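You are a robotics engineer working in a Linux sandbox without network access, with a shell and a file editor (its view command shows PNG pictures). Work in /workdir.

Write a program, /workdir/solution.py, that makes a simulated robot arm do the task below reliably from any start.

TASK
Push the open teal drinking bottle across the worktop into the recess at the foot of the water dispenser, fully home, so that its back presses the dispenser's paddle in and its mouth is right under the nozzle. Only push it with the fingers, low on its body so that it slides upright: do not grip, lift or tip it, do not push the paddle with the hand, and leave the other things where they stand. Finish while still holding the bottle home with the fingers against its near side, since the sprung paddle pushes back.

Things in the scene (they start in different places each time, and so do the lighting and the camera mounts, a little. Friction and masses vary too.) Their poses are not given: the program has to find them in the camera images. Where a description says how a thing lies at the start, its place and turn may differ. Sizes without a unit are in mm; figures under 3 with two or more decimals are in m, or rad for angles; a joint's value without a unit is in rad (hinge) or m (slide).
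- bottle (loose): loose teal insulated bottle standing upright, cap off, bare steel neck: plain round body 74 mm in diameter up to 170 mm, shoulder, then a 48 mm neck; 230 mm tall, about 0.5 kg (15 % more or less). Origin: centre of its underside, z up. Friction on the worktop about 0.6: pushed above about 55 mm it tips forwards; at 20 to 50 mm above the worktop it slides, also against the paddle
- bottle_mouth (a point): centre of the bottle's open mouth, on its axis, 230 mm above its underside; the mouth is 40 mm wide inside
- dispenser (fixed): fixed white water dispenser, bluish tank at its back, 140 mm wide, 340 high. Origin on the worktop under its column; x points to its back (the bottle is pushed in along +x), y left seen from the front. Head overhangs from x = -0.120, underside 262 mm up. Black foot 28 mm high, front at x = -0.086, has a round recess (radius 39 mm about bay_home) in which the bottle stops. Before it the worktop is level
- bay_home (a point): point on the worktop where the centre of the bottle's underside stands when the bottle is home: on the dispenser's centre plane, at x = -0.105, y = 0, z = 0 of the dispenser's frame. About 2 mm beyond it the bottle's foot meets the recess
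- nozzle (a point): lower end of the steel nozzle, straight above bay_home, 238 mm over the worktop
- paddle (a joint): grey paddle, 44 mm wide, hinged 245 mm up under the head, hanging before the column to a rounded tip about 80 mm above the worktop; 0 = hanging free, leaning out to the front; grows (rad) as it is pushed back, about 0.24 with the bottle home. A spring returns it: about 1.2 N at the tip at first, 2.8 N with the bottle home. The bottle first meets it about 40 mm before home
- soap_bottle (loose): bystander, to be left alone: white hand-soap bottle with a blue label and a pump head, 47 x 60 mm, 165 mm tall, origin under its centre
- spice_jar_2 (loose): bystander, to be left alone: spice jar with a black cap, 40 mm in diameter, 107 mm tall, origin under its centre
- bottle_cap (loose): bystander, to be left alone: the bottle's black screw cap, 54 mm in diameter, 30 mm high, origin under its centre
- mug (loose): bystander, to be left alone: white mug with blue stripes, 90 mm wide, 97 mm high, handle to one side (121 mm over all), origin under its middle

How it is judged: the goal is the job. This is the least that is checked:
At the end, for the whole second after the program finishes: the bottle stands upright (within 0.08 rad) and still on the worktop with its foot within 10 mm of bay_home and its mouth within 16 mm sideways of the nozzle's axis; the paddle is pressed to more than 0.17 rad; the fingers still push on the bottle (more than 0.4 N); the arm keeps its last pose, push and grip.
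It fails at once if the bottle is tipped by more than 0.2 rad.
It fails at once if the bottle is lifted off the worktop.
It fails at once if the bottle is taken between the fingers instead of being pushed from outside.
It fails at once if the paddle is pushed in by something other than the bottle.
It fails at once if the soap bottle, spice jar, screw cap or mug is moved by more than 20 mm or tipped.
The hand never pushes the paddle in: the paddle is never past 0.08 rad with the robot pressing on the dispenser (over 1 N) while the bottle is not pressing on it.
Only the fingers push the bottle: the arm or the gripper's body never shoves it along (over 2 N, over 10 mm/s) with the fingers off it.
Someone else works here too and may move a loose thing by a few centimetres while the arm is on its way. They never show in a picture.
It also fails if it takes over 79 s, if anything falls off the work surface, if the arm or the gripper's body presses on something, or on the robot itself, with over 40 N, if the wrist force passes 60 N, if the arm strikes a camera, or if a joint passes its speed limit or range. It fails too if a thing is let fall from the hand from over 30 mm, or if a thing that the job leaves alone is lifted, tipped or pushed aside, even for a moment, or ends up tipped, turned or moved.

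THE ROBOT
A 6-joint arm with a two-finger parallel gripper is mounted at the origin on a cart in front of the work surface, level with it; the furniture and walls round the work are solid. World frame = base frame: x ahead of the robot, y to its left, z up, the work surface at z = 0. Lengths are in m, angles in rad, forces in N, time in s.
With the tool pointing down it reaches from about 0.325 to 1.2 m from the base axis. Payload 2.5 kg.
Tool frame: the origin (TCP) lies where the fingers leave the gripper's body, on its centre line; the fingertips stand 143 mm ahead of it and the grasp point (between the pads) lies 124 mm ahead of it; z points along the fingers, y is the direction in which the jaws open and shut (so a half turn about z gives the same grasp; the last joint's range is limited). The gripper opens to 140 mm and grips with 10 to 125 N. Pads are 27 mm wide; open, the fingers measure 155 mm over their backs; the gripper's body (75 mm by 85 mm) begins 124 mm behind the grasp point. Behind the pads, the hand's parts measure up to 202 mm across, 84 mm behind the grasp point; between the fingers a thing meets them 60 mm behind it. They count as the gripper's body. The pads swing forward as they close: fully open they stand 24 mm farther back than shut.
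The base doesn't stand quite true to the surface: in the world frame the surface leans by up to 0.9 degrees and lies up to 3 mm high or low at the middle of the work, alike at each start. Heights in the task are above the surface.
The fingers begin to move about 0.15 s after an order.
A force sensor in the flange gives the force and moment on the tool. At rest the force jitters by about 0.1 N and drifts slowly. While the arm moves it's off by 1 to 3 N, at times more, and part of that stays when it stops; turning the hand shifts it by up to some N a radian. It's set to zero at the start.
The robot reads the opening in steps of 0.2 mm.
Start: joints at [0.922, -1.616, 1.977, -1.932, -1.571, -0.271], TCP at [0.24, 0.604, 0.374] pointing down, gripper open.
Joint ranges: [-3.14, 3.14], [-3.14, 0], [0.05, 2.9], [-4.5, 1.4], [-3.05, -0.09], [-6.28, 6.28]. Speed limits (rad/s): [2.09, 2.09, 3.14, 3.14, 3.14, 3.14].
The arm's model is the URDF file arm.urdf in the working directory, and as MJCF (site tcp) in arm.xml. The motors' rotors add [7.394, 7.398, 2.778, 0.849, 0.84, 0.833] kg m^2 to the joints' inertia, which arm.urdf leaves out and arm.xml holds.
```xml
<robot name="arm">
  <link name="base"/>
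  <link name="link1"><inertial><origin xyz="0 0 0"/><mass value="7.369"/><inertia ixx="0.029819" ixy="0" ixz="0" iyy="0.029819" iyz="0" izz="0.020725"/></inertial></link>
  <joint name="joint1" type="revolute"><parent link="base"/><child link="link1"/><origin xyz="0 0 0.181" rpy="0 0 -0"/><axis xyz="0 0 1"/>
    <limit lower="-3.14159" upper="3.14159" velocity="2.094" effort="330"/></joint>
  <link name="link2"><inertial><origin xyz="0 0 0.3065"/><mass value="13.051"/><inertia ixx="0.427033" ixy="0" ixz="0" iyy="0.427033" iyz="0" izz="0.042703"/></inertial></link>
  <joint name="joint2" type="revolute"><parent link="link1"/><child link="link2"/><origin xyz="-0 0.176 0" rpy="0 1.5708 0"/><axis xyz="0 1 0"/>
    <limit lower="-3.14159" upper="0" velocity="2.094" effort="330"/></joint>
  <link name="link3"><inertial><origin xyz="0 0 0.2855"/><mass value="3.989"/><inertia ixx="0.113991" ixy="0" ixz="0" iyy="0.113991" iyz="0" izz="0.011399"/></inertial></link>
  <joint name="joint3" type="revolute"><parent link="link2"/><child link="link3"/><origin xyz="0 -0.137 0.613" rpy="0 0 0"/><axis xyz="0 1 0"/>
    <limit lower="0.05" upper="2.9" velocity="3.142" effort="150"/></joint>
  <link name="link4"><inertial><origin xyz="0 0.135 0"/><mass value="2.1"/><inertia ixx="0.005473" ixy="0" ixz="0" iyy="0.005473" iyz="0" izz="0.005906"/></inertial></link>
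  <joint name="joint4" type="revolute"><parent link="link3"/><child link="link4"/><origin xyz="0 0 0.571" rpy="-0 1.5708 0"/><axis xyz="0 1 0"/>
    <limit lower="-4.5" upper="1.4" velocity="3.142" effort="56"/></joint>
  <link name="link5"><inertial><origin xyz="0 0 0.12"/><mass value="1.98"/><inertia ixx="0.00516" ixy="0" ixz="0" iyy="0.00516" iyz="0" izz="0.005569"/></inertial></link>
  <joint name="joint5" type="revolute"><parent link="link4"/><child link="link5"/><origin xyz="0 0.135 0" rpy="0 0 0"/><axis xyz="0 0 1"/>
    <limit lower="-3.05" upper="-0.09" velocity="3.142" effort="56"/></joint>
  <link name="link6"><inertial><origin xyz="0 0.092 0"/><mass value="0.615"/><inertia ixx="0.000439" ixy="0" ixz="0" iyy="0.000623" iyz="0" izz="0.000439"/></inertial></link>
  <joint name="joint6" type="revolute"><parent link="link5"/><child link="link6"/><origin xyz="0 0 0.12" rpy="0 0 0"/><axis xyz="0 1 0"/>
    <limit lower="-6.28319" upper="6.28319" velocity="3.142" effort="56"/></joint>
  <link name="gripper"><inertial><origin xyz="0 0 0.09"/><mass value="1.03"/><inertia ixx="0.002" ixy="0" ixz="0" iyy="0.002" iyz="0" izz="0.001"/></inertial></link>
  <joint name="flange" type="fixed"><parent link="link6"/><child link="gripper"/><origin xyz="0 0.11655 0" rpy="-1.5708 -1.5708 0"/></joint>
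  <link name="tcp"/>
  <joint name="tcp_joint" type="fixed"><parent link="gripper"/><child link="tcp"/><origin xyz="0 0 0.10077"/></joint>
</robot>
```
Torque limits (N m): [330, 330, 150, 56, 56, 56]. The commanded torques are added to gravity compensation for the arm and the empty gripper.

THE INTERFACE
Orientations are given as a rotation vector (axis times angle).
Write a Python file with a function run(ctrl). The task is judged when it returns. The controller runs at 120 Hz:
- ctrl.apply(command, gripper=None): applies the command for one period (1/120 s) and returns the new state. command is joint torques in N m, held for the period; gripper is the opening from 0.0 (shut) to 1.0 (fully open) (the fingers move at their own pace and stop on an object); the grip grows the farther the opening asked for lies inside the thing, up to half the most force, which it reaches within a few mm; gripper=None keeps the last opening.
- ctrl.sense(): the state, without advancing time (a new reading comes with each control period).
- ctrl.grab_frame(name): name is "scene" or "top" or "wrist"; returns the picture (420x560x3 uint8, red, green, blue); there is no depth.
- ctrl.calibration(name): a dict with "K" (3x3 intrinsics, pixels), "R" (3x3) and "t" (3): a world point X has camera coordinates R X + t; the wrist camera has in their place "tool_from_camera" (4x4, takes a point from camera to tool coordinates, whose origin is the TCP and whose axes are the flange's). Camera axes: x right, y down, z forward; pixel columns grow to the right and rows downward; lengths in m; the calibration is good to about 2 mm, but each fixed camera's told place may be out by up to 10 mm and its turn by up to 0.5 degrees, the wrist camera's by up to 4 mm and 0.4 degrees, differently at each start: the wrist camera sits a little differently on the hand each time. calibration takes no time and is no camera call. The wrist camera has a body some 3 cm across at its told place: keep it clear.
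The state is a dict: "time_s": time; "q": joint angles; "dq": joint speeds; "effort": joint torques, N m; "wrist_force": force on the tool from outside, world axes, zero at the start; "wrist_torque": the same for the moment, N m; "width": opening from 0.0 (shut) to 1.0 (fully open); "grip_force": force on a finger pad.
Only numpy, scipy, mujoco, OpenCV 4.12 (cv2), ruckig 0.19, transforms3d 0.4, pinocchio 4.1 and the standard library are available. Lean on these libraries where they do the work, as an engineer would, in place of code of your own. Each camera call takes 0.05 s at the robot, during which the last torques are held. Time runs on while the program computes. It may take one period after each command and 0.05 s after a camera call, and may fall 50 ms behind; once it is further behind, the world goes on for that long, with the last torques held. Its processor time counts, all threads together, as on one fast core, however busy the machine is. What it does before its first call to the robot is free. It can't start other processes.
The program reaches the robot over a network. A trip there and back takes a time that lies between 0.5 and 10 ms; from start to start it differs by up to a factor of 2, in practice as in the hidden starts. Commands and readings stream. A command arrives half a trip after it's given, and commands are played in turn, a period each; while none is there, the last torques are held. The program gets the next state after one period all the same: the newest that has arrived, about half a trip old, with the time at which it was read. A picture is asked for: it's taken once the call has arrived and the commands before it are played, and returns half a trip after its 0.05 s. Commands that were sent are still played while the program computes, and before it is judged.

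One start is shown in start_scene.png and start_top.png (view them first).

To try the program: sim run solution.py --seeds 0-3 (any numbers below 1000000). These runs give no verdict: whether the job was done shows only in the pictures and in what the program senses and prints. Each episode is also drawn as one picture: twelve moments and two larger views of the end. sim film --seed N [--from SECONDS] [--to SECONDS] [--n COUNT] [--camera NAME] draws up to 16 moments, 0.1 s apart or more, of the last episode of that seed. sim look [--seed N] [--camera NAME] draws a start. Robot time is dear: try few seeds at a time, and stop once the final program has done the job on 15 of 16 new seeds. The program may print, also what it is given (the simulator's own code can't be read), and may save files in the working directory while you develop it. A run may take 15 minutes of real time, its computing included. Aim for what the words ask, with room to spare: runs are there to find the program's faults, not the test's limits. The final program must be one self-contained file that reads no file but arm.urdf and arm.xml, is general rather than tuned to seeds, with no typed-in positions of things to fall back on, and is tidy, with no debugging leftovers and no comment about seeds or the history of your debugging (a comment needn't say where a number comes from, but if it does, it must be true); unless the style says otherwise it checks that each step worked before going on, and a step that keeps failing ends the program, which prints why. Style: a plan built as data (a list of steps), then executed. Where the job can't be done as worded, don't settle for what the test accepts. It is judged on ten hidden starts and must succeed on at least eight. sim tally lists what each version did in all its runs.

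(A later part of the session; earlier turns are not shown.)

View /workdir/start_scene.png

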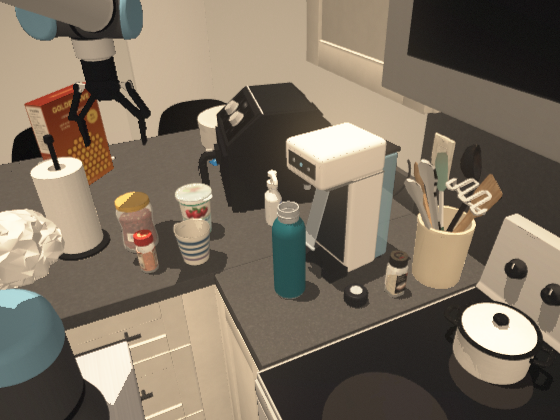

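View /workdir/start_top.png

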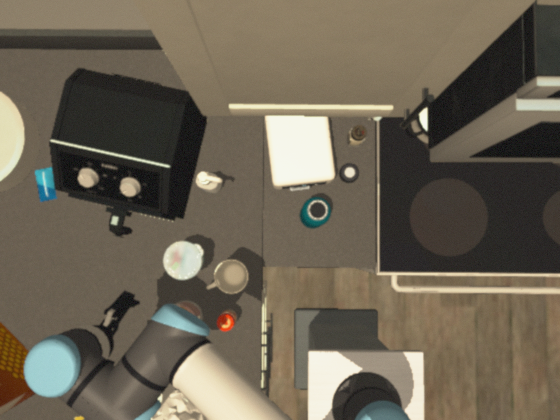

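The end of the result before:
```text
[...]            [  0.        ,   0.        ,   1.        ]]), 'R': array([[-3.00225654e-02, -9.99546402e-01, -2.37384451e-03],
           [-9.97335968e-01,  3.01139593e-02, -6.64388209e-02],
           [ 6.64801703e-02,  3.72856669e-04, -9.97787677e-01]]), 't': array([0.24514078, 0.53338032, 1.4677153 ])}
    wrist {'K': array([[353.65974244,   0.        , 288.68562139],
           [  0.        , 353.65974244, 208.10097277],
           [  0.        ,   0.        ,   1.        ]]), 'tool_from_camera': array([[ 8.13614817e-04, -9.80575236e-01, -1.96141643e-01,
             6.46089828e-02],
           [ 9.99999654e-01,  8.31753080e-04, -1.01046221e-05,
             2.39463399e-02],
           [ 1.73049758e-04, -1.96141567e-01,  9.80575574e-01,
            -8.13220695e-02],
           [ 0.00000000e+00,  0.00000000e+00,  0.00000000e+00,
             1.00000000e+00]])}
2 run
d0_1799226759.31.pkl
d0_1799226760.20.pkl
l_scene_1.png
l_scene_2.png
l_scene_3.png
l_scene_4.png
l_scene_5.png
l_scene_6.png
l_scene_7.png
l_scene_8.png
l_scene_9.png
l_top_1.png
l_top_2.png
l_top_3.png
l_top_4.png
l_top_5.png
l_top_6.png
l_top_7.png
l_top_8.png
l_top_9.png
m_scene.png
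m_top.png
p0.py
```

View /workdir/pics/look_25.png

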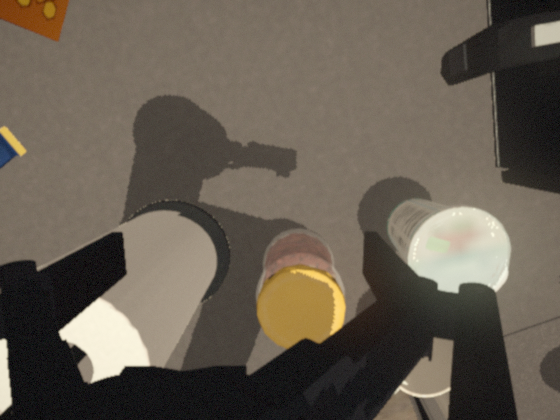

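```bash
cd /workdir; cat > dev/u.py <<'E'
import numpy as np,pickle,glob,cv2
def ray(c,uv):
    d=c['R'].T@np.linalg.solve(c['K'],[uv[0],uv[1],1]); return -c['R'].T@c['t'],d/np.linalg.norm(d)
def onz(c,uv,z):
    o,d=ray(c,uv); return o+d*(z-o[2])/d[2]
def proj(c,X):
    p=(np.asarray(X)@c['R'].T+c['t'])@c['K'].T; return p[...,:2]/p[...,2:]
def tri(cs,uvs):
    A=np.zeros((3,3));b=np.zeros(3)
    for c,uv in zip(cs,uvs):
        o,d=ray(c,uv);M=np.eye(3)-np.outer(d,d);A+=M;b+=M@o
    return np.linalg.solve(A,b)
E
cd dev; python -c "
from u import *
f=sorted(glob.glob('d0_*'))
for i,g in enumerate(f):
  d=pickle.load(open(g,'rb'))
  for c in ['scene','top']: print(c,ray(d[c][1],(280,210)))
  a=cv2.resize(d['scene'][0][90:330,220:460,::-1],None,fx=4,fy=4,interpolation=cv2.INTER_CUBIC)
  b=cv2.resize(d['top'][0][70:310,170:410,::-1],None,fx=4,fy=4,interpolation=cv2.INTER_CUBIC)
  cv2.imwrite(f'z{i}.png',np.hstack([a,b]))
d=pickle.load(open(f[0],'rb'));T=d['top'][1];S=d['scene'][1]
for n,uv,z in [('mouth',(297,190),.23),('headFL',(244,166),.34),('headFR',(308,161),.34),('corner',(255,263),0),('edgeR',(371,264),0),('mug',(223,280),.097),('red',(218,320),.1),('yog',(173,259),.12),('cap',(344,171),.03),('jar',(339,133),.107),('soap',(212,155),.15),('cart',(304,344),0),('cartR',(420,344),0)]: print(n,onz(T,uv,z).round(3))
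print(tri([T,S],[(297,190),(297,198)]))
print('cabinet',tri([T,S],[(383,101),(385,66)]),tri([T,S],[(215,103),(325,42)]))
print('towel',onz(S,(82,238),0))
"
```

View /workdir/dev/z0.png

View /workdir/dev/z1.png

```text
scene (array([ 0.20155752, -0.58336758,  0.72147663]), array([ 0.33006446,  0.78162608, -0.52926186]))
top (array([0.45215378, 0.23774001, 1.46717417]), array([ 0.04356324, -0.00634418, -0.99903053]))
scene (array([ 0.17767693, -0.59997756,  0.7271893 ]), array([ 0.32300671,  0.77998432, -0.53599545]))
top (array([0.44174517, 0.22842015, 1.50048733]), array([ 0.06733474,  0.00143814, -0.9977294 ]))
mouth [0.552 0.189 0.23 ]
headFL [0.597 0.305 0.34 ]
headFR [0.605 0.169 0.34 ]
corner [0.371 0.3   0.   ]
edgeR [ 0.362 -0.02   0.   ]
mug [0.335 0.379 0.097]
red [0.234 0.393 0.1  ]
yog [0.392 0.502 0.12 ]
cap [0.618 0.053 0.03 ]
jar [0.708 0.073 0.107]
soap [0.65  0.396 0.15 ]
cart [0.148 0.17  0.   ]
cartR [ 0.141 -0.148  0.   ]
[0.55936326 0.18624343 0.22285723]
cabinet [0.67359146 0.05104967 0.5316765 ] [0.69598071 0.34382599 0.50984891]
towel [0.09030507 0.5596921  0.        ]
```

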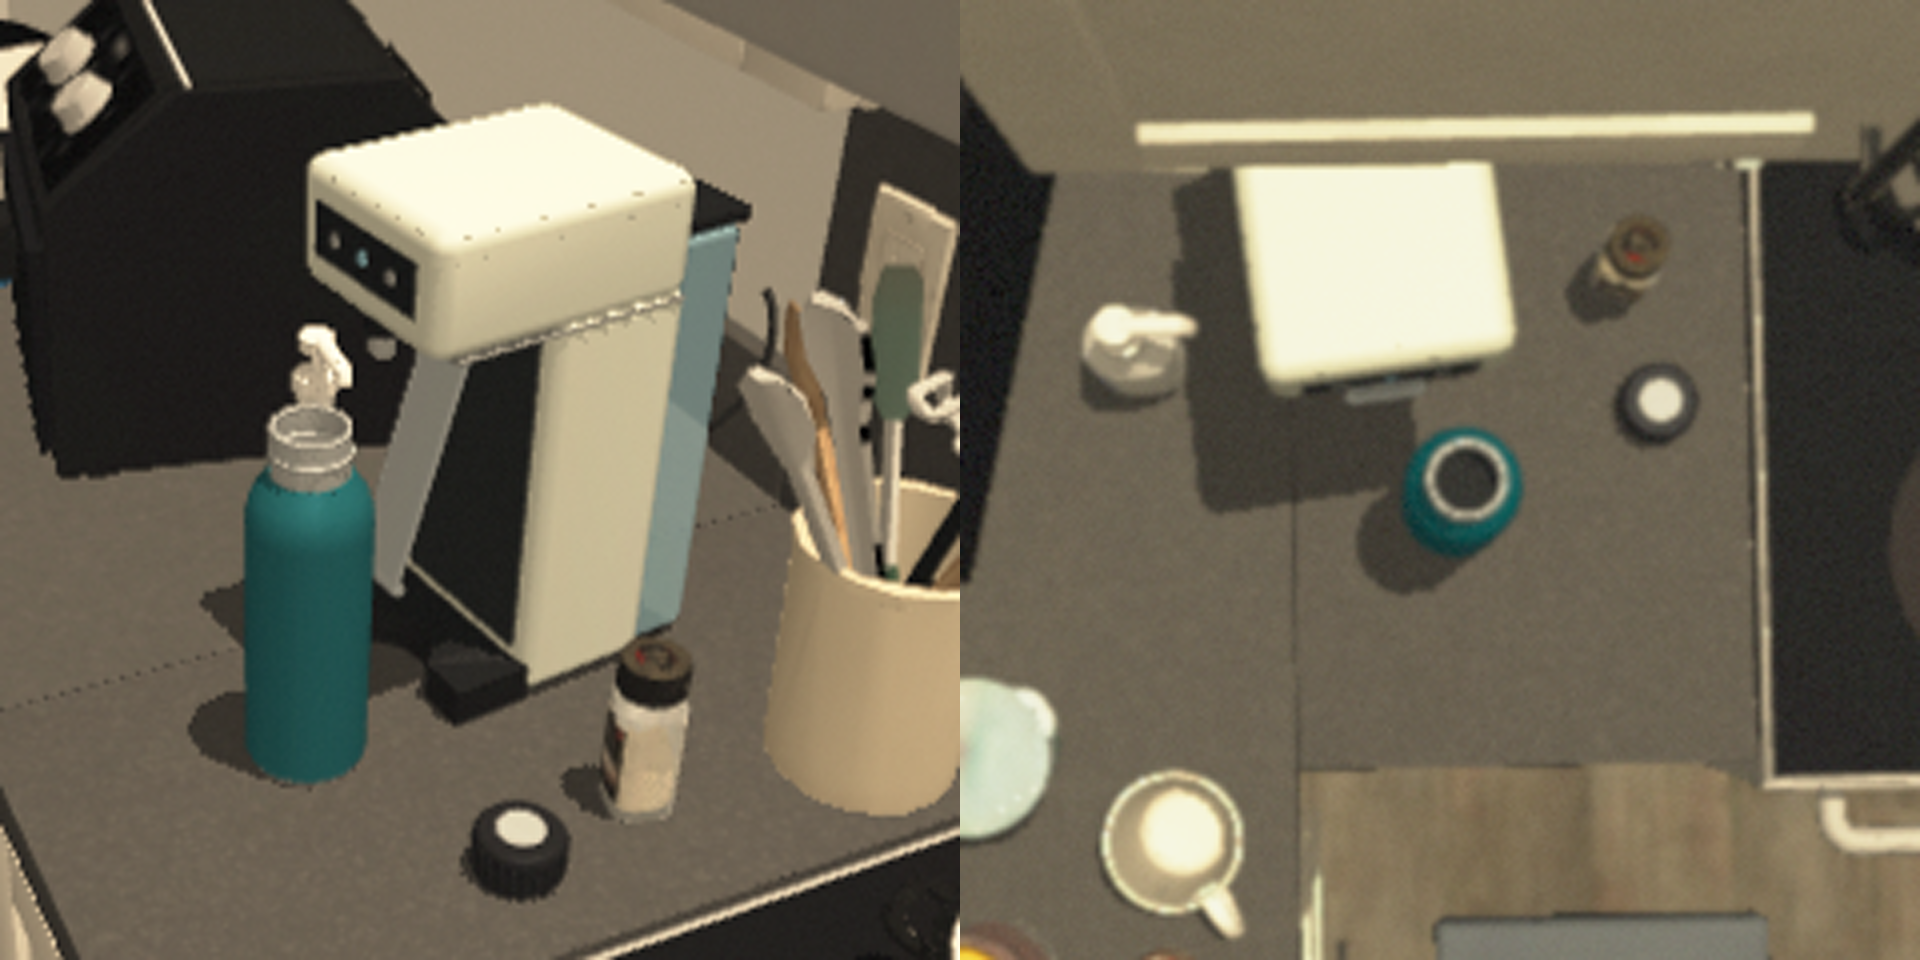

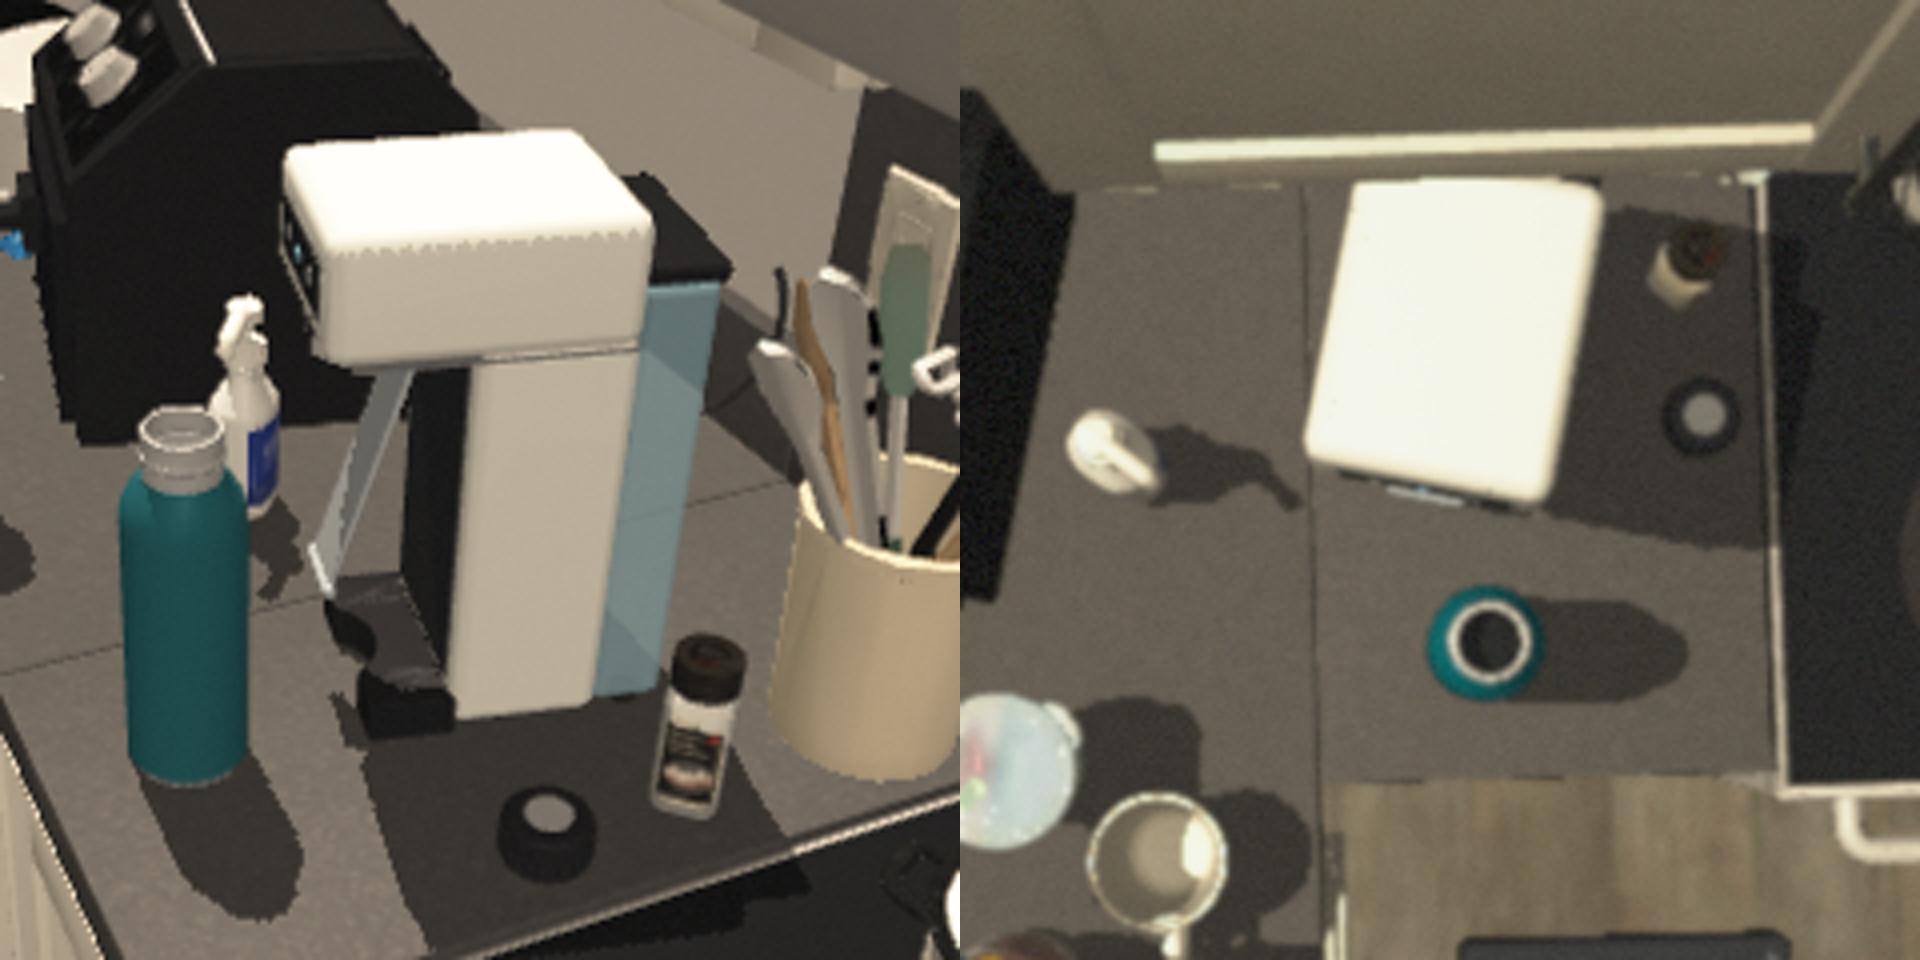

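```bash
cd /workdir; cat > dev/arm.py <<'E'
import numpy as np, mujoco, cv2
from scipy.spatial.transform import Rotation
DT=1/120
TIP=np.array([0.0135,0,0.143])
def hand_rotation(yaw,tilt):
    c,s=np.cos(tilt),np.sin(tilt)
    return Rotation.from_euler('z',yaw).as_matrix()@np.array([[c,0,s],[0,-1,0],[s,0,-c]])
class Kin:
    def __init__(s):
        s.m=mujoco.MjModel.from_xml_path('/workdir/arm.xml'); s.m.opt.gravity[:]=0; s.d=mujoco.MjData(s.m)
    def fk(s,q):
        s.d.qpos[:]=q; mujoco.mj_kinematics(s.m,s.d)
        return s.d.site_xpos[0].copy(), s.d.site_xmat[0].reshape(3,3).copy()
    def ik(s,pose,q,n=30):
        R=hand_rotation(*pose[3:]); p=pose[:3]-R@TIP; q=q.copy(); J=np.zeros((6,6))
        for _ in range(n):
            p0,R0=s.fk(q); e=np.r_[p-p0,cv2.Rodrigues(R@R0.T)[0].ravel()]
            if np.abs(e).max()<1e-7: break
            mujoco.mj_comPos(s.m,s.d); mujoco.mj_jacSite(s.m,s.d,J[:3],J[3:],0)
            dq=np.linalg.solve(J,e); q+=dq/max(1,np.abs(dq).max()/0.3)
        return q
    def mass(s,q):
        s.fk(q); mujoco.mj_comPos(s.m,s.d); mujoco.mj_makeM(s.m,s.d) if hasattr(mujoco,'mj_makeM') else mujoco.mj_crb(s.m,s.d)
        M=np.zeros((6,6))
        for i in range(6): mujoco.mj_mulM(s.m,s.d,M[i],np.eye(6)[i])
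        return M
E
cat > dev/reach.py <<'E'
from arm import *
k=Kin(); q0=np.array([0.922,-1.616,1.977,-1.932,-1.571,-0.271]); print(mujoco.__version__,k.fk(q0),k.mass(q0).round(2))
def seg(a,b,c,d):
    t=np.linspace(0,1,40)[:,None]; return np.linalg.norm((a+t*(b-a))[:,None]-(c+t*(d-c))[None],axis=2).min()
caps=[(1,(0,0,-.13),(0,0,.03),.078),(2,(0,-.13,0),(0,.03,0),.078),(2,(0,0,0),(0,0,.6),.06),(4,(0,-.03,0),(0,.13,0),.046),(5,(0,0,-.03),(0,0,.13),.046),(5,(0,-.01,.12),(0,.066,.12),.043),(3,(0,0,.01),(0,0,.57),.043),(7,(0,0,0),(0,0,.12),.06)]
def clear(q):
    k.fk(q); W=[(k.d.xpos[b]+k.d.xmat[b].reshape(3,3)@a,k.d.xpos[b]+k.d.xmat[b].reshape(3,3)@c,r) for b,a,c,r in caps]
    return min(seg(*W[i][:2],*W[j][:2])-W[i][2]-W[j][2] for i,j in [(i,j) for i in (0,1,2) for j in (3,4,5,7)]+[(0,6),(6,7),(6,5)])
if __name__=='__main__':
  for x,y,yaw in [(.37,.1,.4),(.37,.15,0),(.37,.3,-.4),(.42,.15,.3),(.42,.2,0),(.42,.3,-.5),(.5,.2,0),(.58,.22,0)]:
    for t in (15,20,25,30):
        q=k.ik(np.array([x,y,.036,yaw,np.radians(t)]),q0); print(x,y,yaw,t,q.round(2),round(clear(q),3))
  for p in [(.46,.2,.32,0,45),(.42,.2,.28,0,45),(.45,.1,.3,.4,45),(.45,.33,.3,-.4,45),(.42,.2,.28,0,35)]:
    q=k.ik(np.array([*p[:4],np.radians(p[4])]),q0); print(p,q.round(2),round(clear(q),3))
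E
cd dev; python reach.py; cd ..; for s in $(seq 10 39); do sim look --seed $s --camera top >/tmp/o; cp $(cut -d' ' -f2 /tmp/o) dev/l_top_$s.png; done; python -c "
import cv2,numpy as np
im=[cv2.imread(f'dev/l_top_{s}.png')[90:340,150:400] for s in range(10,40)]
cv2.imwrite('dev/m_top.png',np.vstack([np.hstack(im[i:i+6]) for i in range(0,30,6)]))"
```

View /workdir/dev/m_top.png

```text
3.10.0 (array([0.23996289, 0.60434267, 0.37439264]), array([[ 3.68869683e-01,  9.29481079e-01,  2.84329453e-04],
       [ 9.29481113e-01, -3.68869706e-01,  3.20155425e-05],
       [ 1.34638363e-04,  2.52469293e-04, -9.99999959e-01]])) [[10.34 -1.15  0.26  0.05  0.17 -0.  ]
 [-1.15 13.21  1.75  0.22  0.   -0.  ]
 [ 0.26  1.75  5.77  0.4   0.   -0.  ]
 [ 0.05  0.22  0.4   0.96  0.   -0.  ]
 [ 0.17  0.    0.    0.    0.9  -0.  ]
 [-0.   -0.   -0.   -0.   -0.    0.83]]
0.37 0.1 0.4 15 [-0.46 -2.26  2.8  -2.28 -1.37 -0.85] 0.055
0.37 0.1 0.4 20 [-0.58 -2.41  2.85 -2.22 -1.28 -0.95] 0.025
0.37 0.1 0.4 25 [-0.74 -2.62  2.89 -2.04 -1.18 -1.1 ] 0.001
0.37 0.1 0.4 30 [-0.97 -2.95  2.9  -1.63 -1.06 -1.34] -0.023
0.37 0.15 0 15 [-0.09 -2.1   2.78 -2.51 -1.55 -0.09] 0.065
0.37 0.15 0 20 [-0.11 -2.15  2.84 -2.61 -1.53 -0.1 ] 0.033
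0.37 0.15 0 25 [-0.12 -2.19  2.9  -2.72 -1.52 -0.11] -0.001
0.37 0.15 0 30 [-0.14 -2.21  2.96 -2.85 -1.5  -0.12] -0.037
0.37 0.3 -0.4 15 [ 0.49 -1.73  2.57 -2.58 -1.77  0.87] 0.093
0.37 0.3 -0.4 20 [ 0.55 -1.71  2.6  -2.67 -1.85  0.92] 0.091
0.37 0.3 -0.4 25 [ 0.61 -1.67  2.62 -2.76 -1.94  0.96] 0.085
0.37 0.3 -0.4 30 [ 0.67 -1.63  2.64 -2.85 -2.02  1.01] 0.078
0.42 0.15 0.3 15 [-0.18 -1.97  2.73 -2.56 -1.45 -0.47] 0.093
0.42 0.15 0.3 20 [-0.23 -2.02  2.79 -2.65 -1.4  -0.51] 0.059
0.42 0.15 0.3 25 [-0.3  -2.07  2.86 -2.73 -1.33 -0.55] 0.023
0.42 0.15 0.3 30 [-0.38 -2.12  2.92 -2.8  -1.25 -0.61] -0.014
0.42 0.2 0 15 [ 0.08 -1.86  2.68 -2.66 -1.59  0.08] 0.095
0.42 0.2 0 20 [ 0.09 -1.86  2.74 -2.79 -1.6   0.08] 0.087
0.42 0.2 0 25 [ 0.1  -1.85  2.8  -2.96 -1.61  0.09] 0.054
0.42 0.2 0 30 [ 0.11 -1.8   2.85 -3.15 -1.63  0.09] 0.022
0.42 0.3 -0.5 15 [ 0.45 -1.65  2.5  -2.58 -1.78  0.93] 0.093
0.42 0.3 -0.5 20 [ 0.51 -1.63  2.52 -2.66 -1.86  0.98] 0.09
0.42 0.3 -0.5 25 [ 0.56 -1.6   2.54 -2.74 -1.95  1.02] 0.084
0.42 0.3 -0.5 30 [ 0.62 -1.55  2.56 -2.82 -2.04  1.06] 0.077
0.5 0.2 0 15 [ 0.07 -1.69  2.57 -2.71 -1.59  0.06] 0.095
0.5 0.2 0 20 [ 0.07 -1.69  2.63 -2.86 -1.59  0.07] 0.095
0.5 0.2 0 25 [ 0.08 -1.67  2.68 -3.02 -1.6   0.07] 0.095
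0.5 0.2 0 30 [ 0.08 -1.63  2.74 -3.2  -1.61  0.07] 0.088
0.58 0.22 0 15 [ 0.1  -1.54  2.43 -2.72 -1.6   0.09] 0.095
0.58 0.22 0 20 [ 0.1  -1.54  2.49 -2.87 -1.61  0.1 ] 0.095
0.58 0.22 0 25 [ 0.11 -1.52  2.54 -3.03 -1.62  0.1 ] 0.095
0.58 0.22 0 30 [ 0.12 -1.49  2.59 -3.2  -1.63  0.1 ] 0.094
(0.46, 0.2, 0.32, 0, 45) [ 0.13 -2.32  2.58 -2.62 -1.66  0.09] 0.095
(0.42, 0.2, 0.28, 0, 45) [ 0.15 -2.4   2.67 -2.63 -1.68  0.11] 0.094
(0.45, 0.1, 0.3, 0.4, 45) [-1.02 -2.75  2.55 -1.52 -0.8  -1.35] 0.09
(0.45, 0.33, 0.3, -0.4, 45) [ 0.75 -1.85  2.34 -2.45 -2.27  1.01] 0.059
(0.42, 0.2, 0.28, 0, 35) [ 0.12 -2.35  2.56 -2.38 -1.64  0.1 ] 0.095
```

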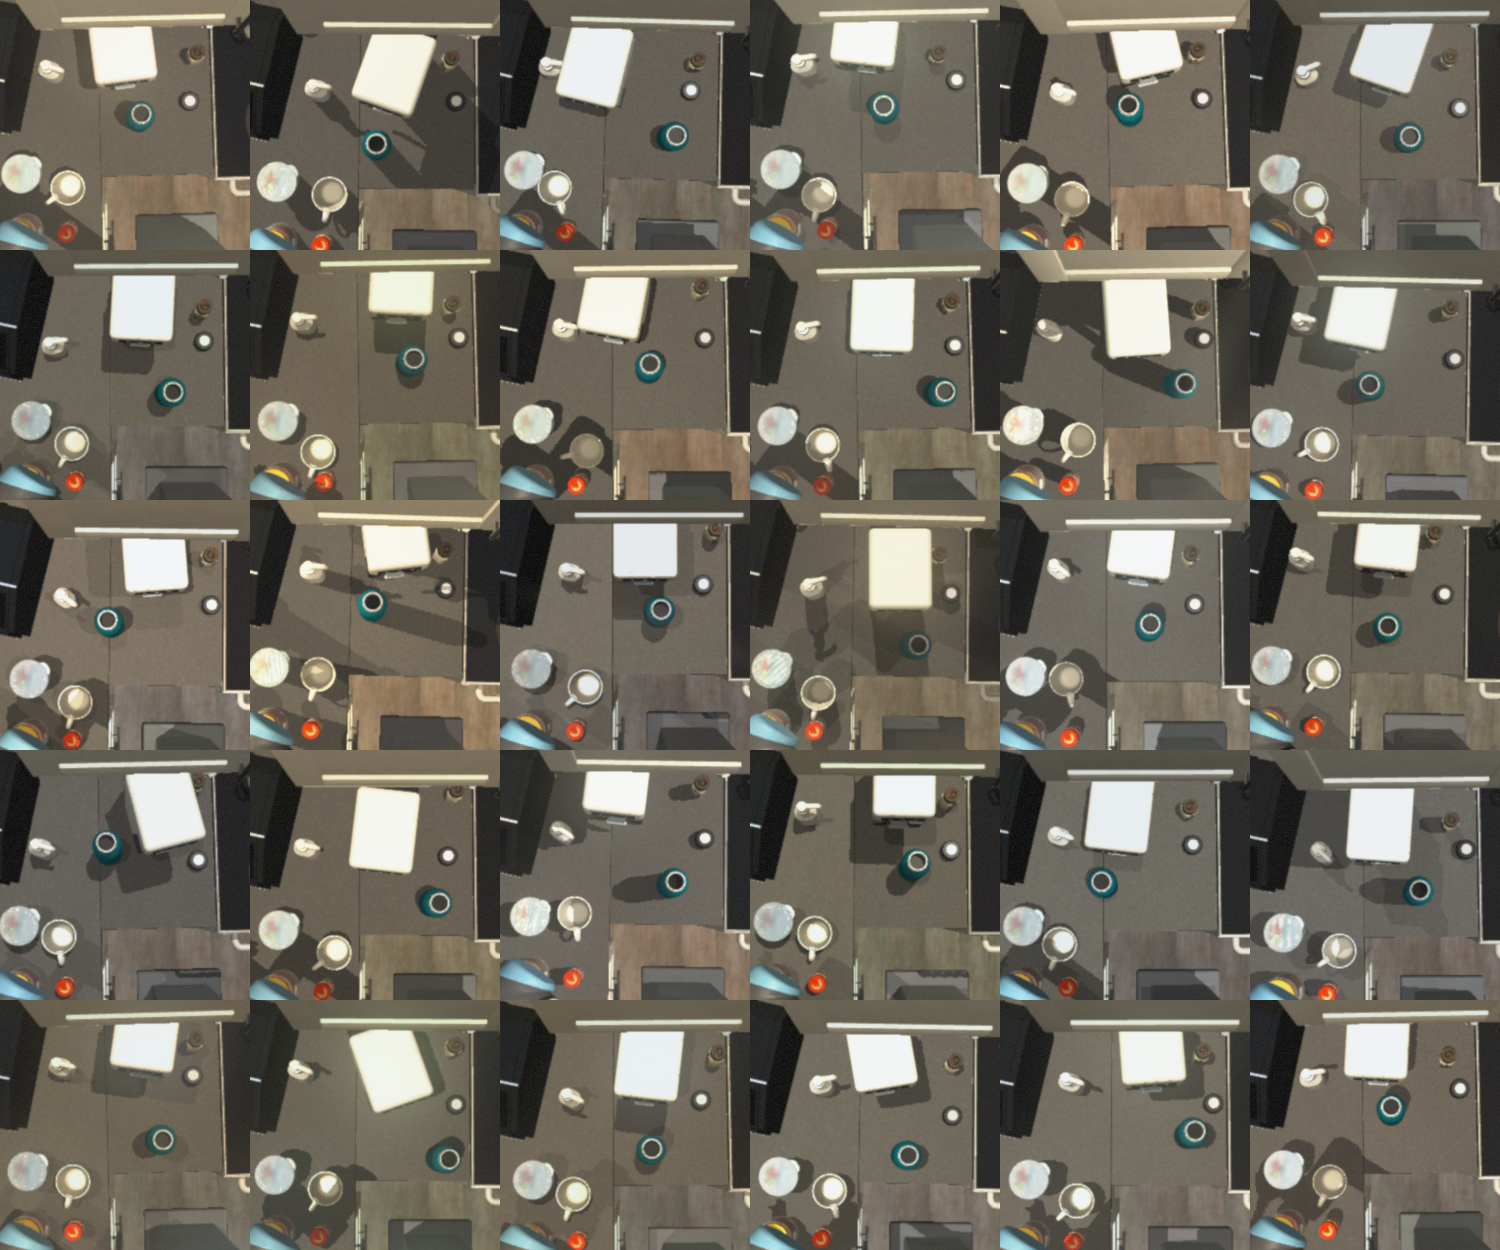

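```bash
cd /workdir; for s in 28 14 22 23 35 12; do sim look --seed $s --camera scene >/tmp/o; cp $(cut -d' ' -f2 /tmp/o) dev/l_scene_$s.png; done; python -c "
import cv2,numpy as np
im=[cv2.resize(np.hstack([cv2.imread(f'dev/l_top_{s}.png')[90:340,150:400],cv2.imread(f'dev/l_scene_{s}.png')[100:350,180:430]]),None,fx=1.8,fy=1.8,interpolation=cv2.INTER_CUBIC) for s in (28,14,22,23,35,12)]
cv2.imwrite('dev/m.png',np.vstack([np.hstack(im[i:i+2]) for i in range(0,6,2)]))"
```

View /workdir/dev/m.png

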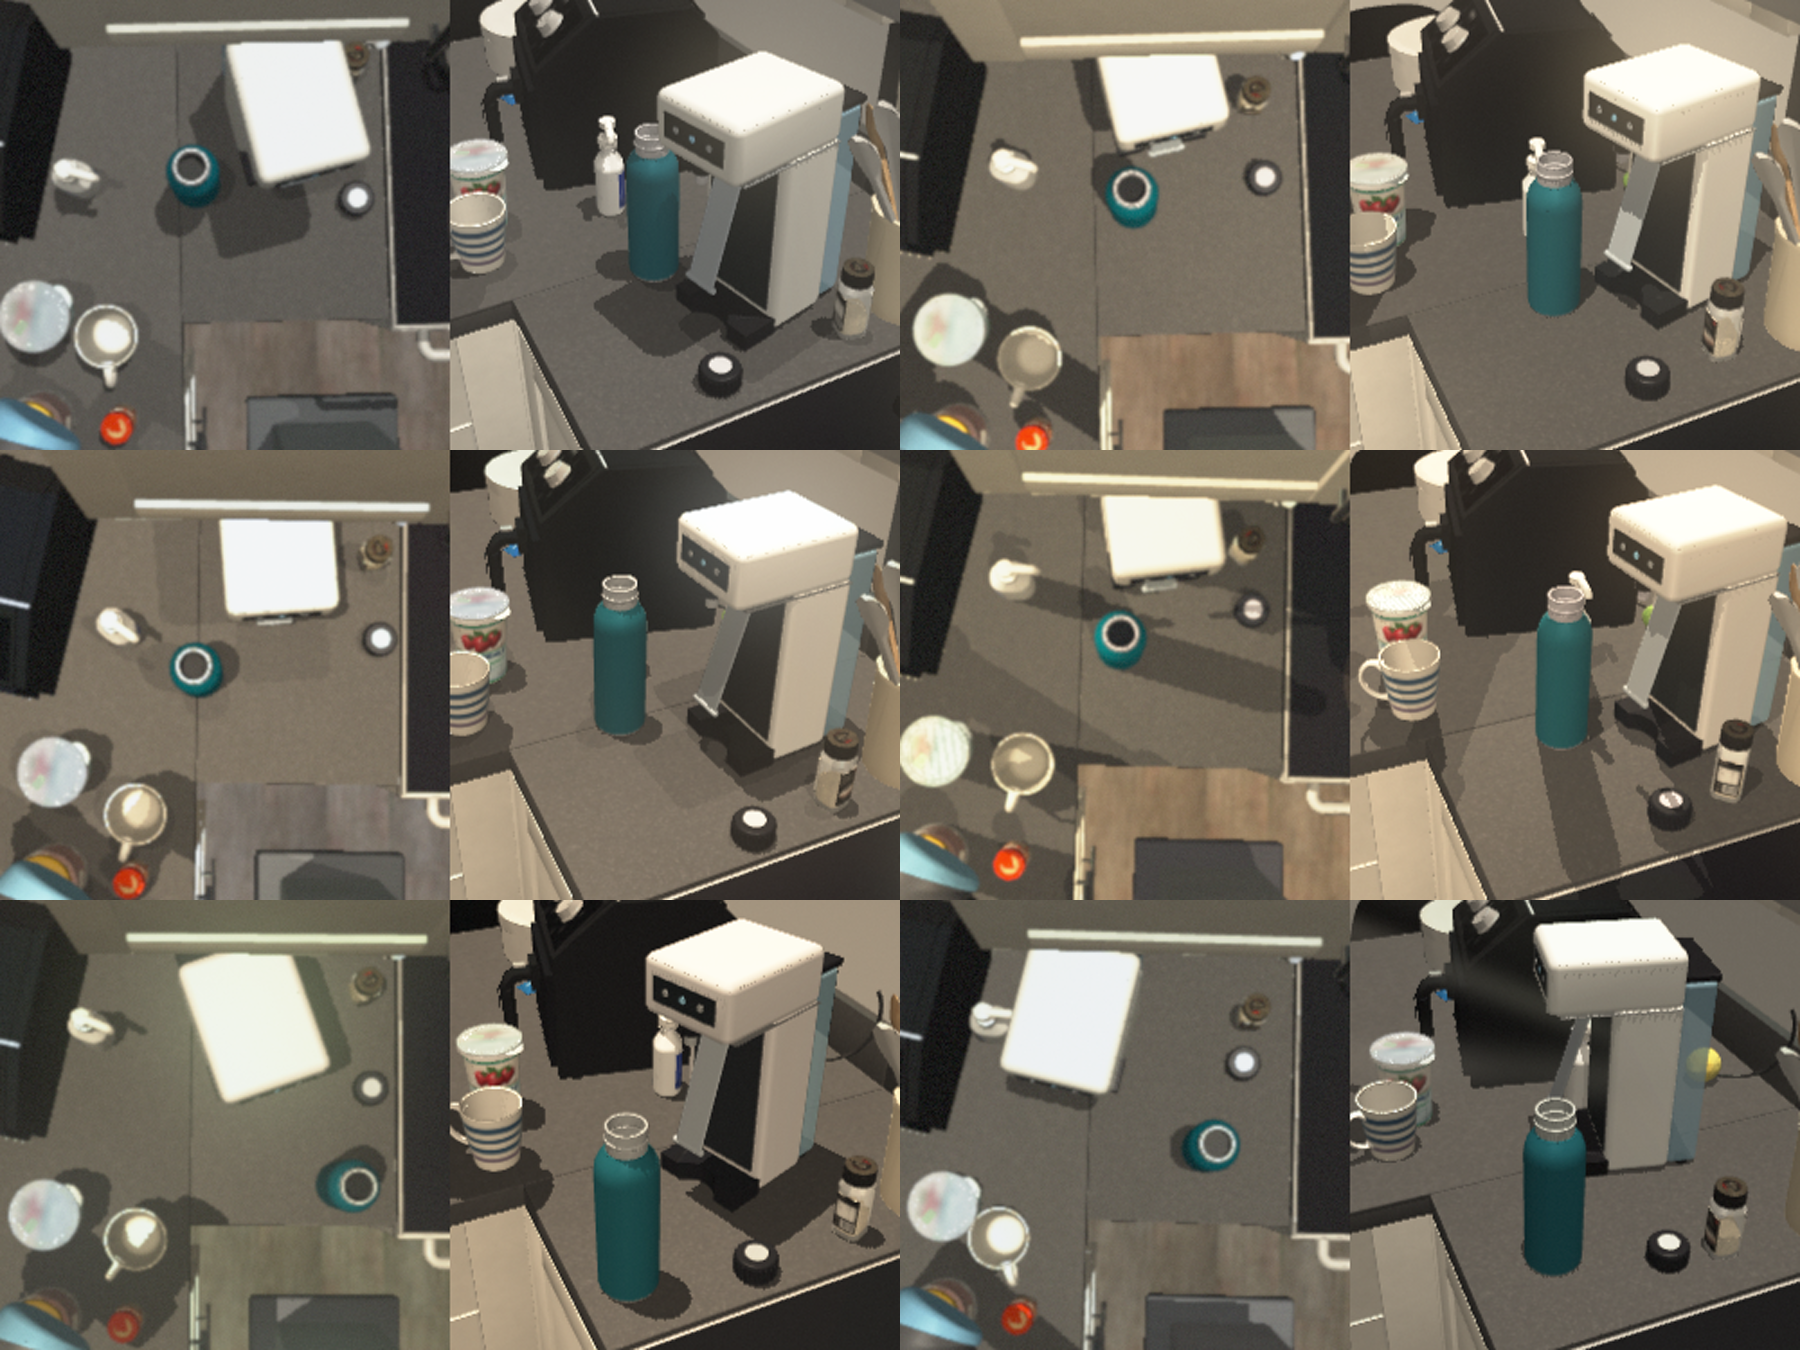

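```bash
cd /workdir/dev; cat > t1.py <<'E'
from u import *
import re
def teal(im):
    f=cv2.GaussianBlur(im.astype(np.float32),(0,0),0.7); r,g,b=f[...,0],f[...,1],f[...,2]
    return (np.minimum(g,b*1.15)-r-np.maximum(b-1.2*g,0))/(np.maximum(g,b)+12)
ims=[]
for s in (25,35,34,11,20,28):
    im=cv2.imread(f'l_top_{s}.png')[...,::-1]; ims.append(np.clip(teal(im)*400,0,255))
for s in (35,14,8,7,12,23):
    im=cv2.imread(f'l_scene_{s}.png')[...,::-1]; ims.append(np.clip(teal(im)*400,0,255))
cv2.imwrite('m.png',np.vstack([np.hstack(ims[i:i+3]) for i in range(0,12,3)]))
for f in sorted(glob.glob('l_*png')):
    t=teal(cv2.imread(f)[...,::-1]); n,l,st,c=cv2.connectedComponentsWithStats((t>0.3).astype(np.uint8))
    o=np.argsort(-st[1:,4])[:3]+1
    print(f,[(int(st[i,4]),c[i].round().astype(int).tolist(),round(float(np.median(t[l==i])),2)) for i in o])
E
python t1.py
```

View /workdir/dev/m.png

```text
l_scene_1.png [(2180, [297, 246], 0.52), (20, [217, 158], 0.33)]
l_scene_12.png [(2396, [293, 267], 0.5)]
l_scene_14.png [(1922, [293, 237], 0.41)]
l_scene_2.png [(2141, [266, 247], 0.5)]
l_scene_22.png [(1728, [274, 220], 0.36)]
l_scene_23.png [(1910, [298, 228], 0.43)]
l_scene_28.png [(1647, [292, 220], 0.35)]
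l_scene_3.png [(2331, [280, 270], 0.49)]
l_scene_35.png [(2676, [278, 280], 0.51), (14, [222, 148], 0.32)]
l_scene_4.png [(2171, [281, 257], 0.4)]
l_scene_5.png [(2437, [293, 277], 0.52), (3, [213, 167], 0.31)]
l_scene_6.png [(1975, [281, 242], 0.41)]
l_scene_7.png [(1999, [266, 243], 0.39)]
l_scene_8.png [(2013, [281, 251], 0.4)]
l_scene_9.png [(2019, [282, 228], 0.5)]
l_top_1.png [(501, [29, 183], 0.48), (343, [293, 195], 0.54)]
l_top_10.png [(466, [29, 190], 0.43), (172, [289, 213], 0.39)]
l_top_11.png [(455, [37, 192], 0.43), (285, [276, 236], 0.51)]
l_top_12.png [(448, [38, 179], 0.43), (318, [319, 228], 0.54)]
l_top_13.png [(287, [39, 179], 0.45), (242, [284, 202], 0.41), (8, [38, 197], 0.3)]
l_top_14.png [(442, [35, 199], 0.43), (349, [279, 205], 0.61)]
l_top_15.png [(253, [38, 181], 0.43), (213, [308, 229], 0.37)]
l_top_16.png [(452, [43, 184], 0.44), (305, [317, 233], 0.54)]
l_top_17.png [(496, [34, 185], 0.42), (213, [307, 203], 0.39), (1, [318, 187], 0.31)]
l_top_18.png [(448, [46, 190], 0.43), (319, [298, 210], 0.56)]
l_top_19.png [(415, [38, 191], 0.42), (322, [335, 234], 0.48)]
l_top_2.png [(456, [39, 190], 0.44), (261, [299, 232], 0.51)]
l_top_20.png [(479, [30, 190], 0.44), (328, [325, 225], 0.41)]
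l_top_21.png [(298, [35, 182], 0.46), (136, [276, 229], 0.38), (1, [42, 198], 0.3)]
l_top_22.png [(430, [42, 188], 0.46), (290, [261, 214], 0.57)]
l_top_23.png [(492, [31, 177], 0.48), (339, [271, 198], 0.58)]
l_top_24.png [(285, [41, 175], 0.41), (243, [307, 201], 0.41), (6, [42, 196], 0.32)]
l_top_25.png [(467, [32, 178], 0.45)]
l_top_26.png [(401, [38, 189], 0.42), (249, [298, 220], 0.45)]
l_top_27.png [(491, [34, 176], 0.45), (283, [286, 219], 0.51)]
l_top_28.png [(391, [25, 189], 0.44), (390, [259, 192], 0.51)]
l_top_29.png [(480, [40, 192], 0.44), (336, [330, 243], 0.57)]
l_top_3.png [(421, [41, 185], 0.42), (294, [318, 228], 0.53)]
l_top_30.png [(336, [43, 174], 0.48), (316, [319, 225], 0.44), (4, [38, 185], 0.31)]
l_top_31.png [(513, [34, 184], 0.47), (358, [310, 208], 0.54), (1, [328, 197], 0.3)]
l_top_32.png [(326, [32, 183], 0.42), (299, [253, 224], 0.53)]
l_top_33.png [(297, [316, 232], 0.49), (271, [45, 191], 0.42), (5, [44, 212], 0.31)]
l_top_34.png [(424, [35, 186], 0.42), (184, [308, 229], 0.36)]
l_top_35.png [(460, [34, 185], 0.42), (226, [339, 250], 0.41)]
l_top_36.png [(467, [44, 194], 0.46), (234, [299, 240], 0.42)]
l_top_37.png [(479, [40, 185], 0.44), (296, [304, 245], 0.54)]
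l_top_38.png [(386, [40, 191], 0.42), (286, [336, 226], 0.44)]
l_top_39.png [(419, [45, 184], 0.44), (296, [291, 202], 0.57)]
l_top_4.png [(401, [30, 199], 0.46), (319, [311, 232], 0.57)]
l_top_5.png [(461, [39, 190], 0.46), (312, [321, 220], 0.56)]
l_top_6.png [(274, [38, 172], 0.42), (211, [279, 210], 0.38), (3, [38, 193], 0.31)]
l_top_7.png [(494, [21, 183], 0.44), (281, [271, 217], 0.54)]
l_top_8.png [(503, [33, 194], 0.47), (304, [293, 218], 0.56)]
l_top_9.png [(446, [48, 182], 0.44), (329, [274, 210], 0.54)]
[ WARN:0@0.180] global loadsave.cpp:1063 imwrite_ Unsupported depth image for selected encoder is fallbacked to CV_8U.
```

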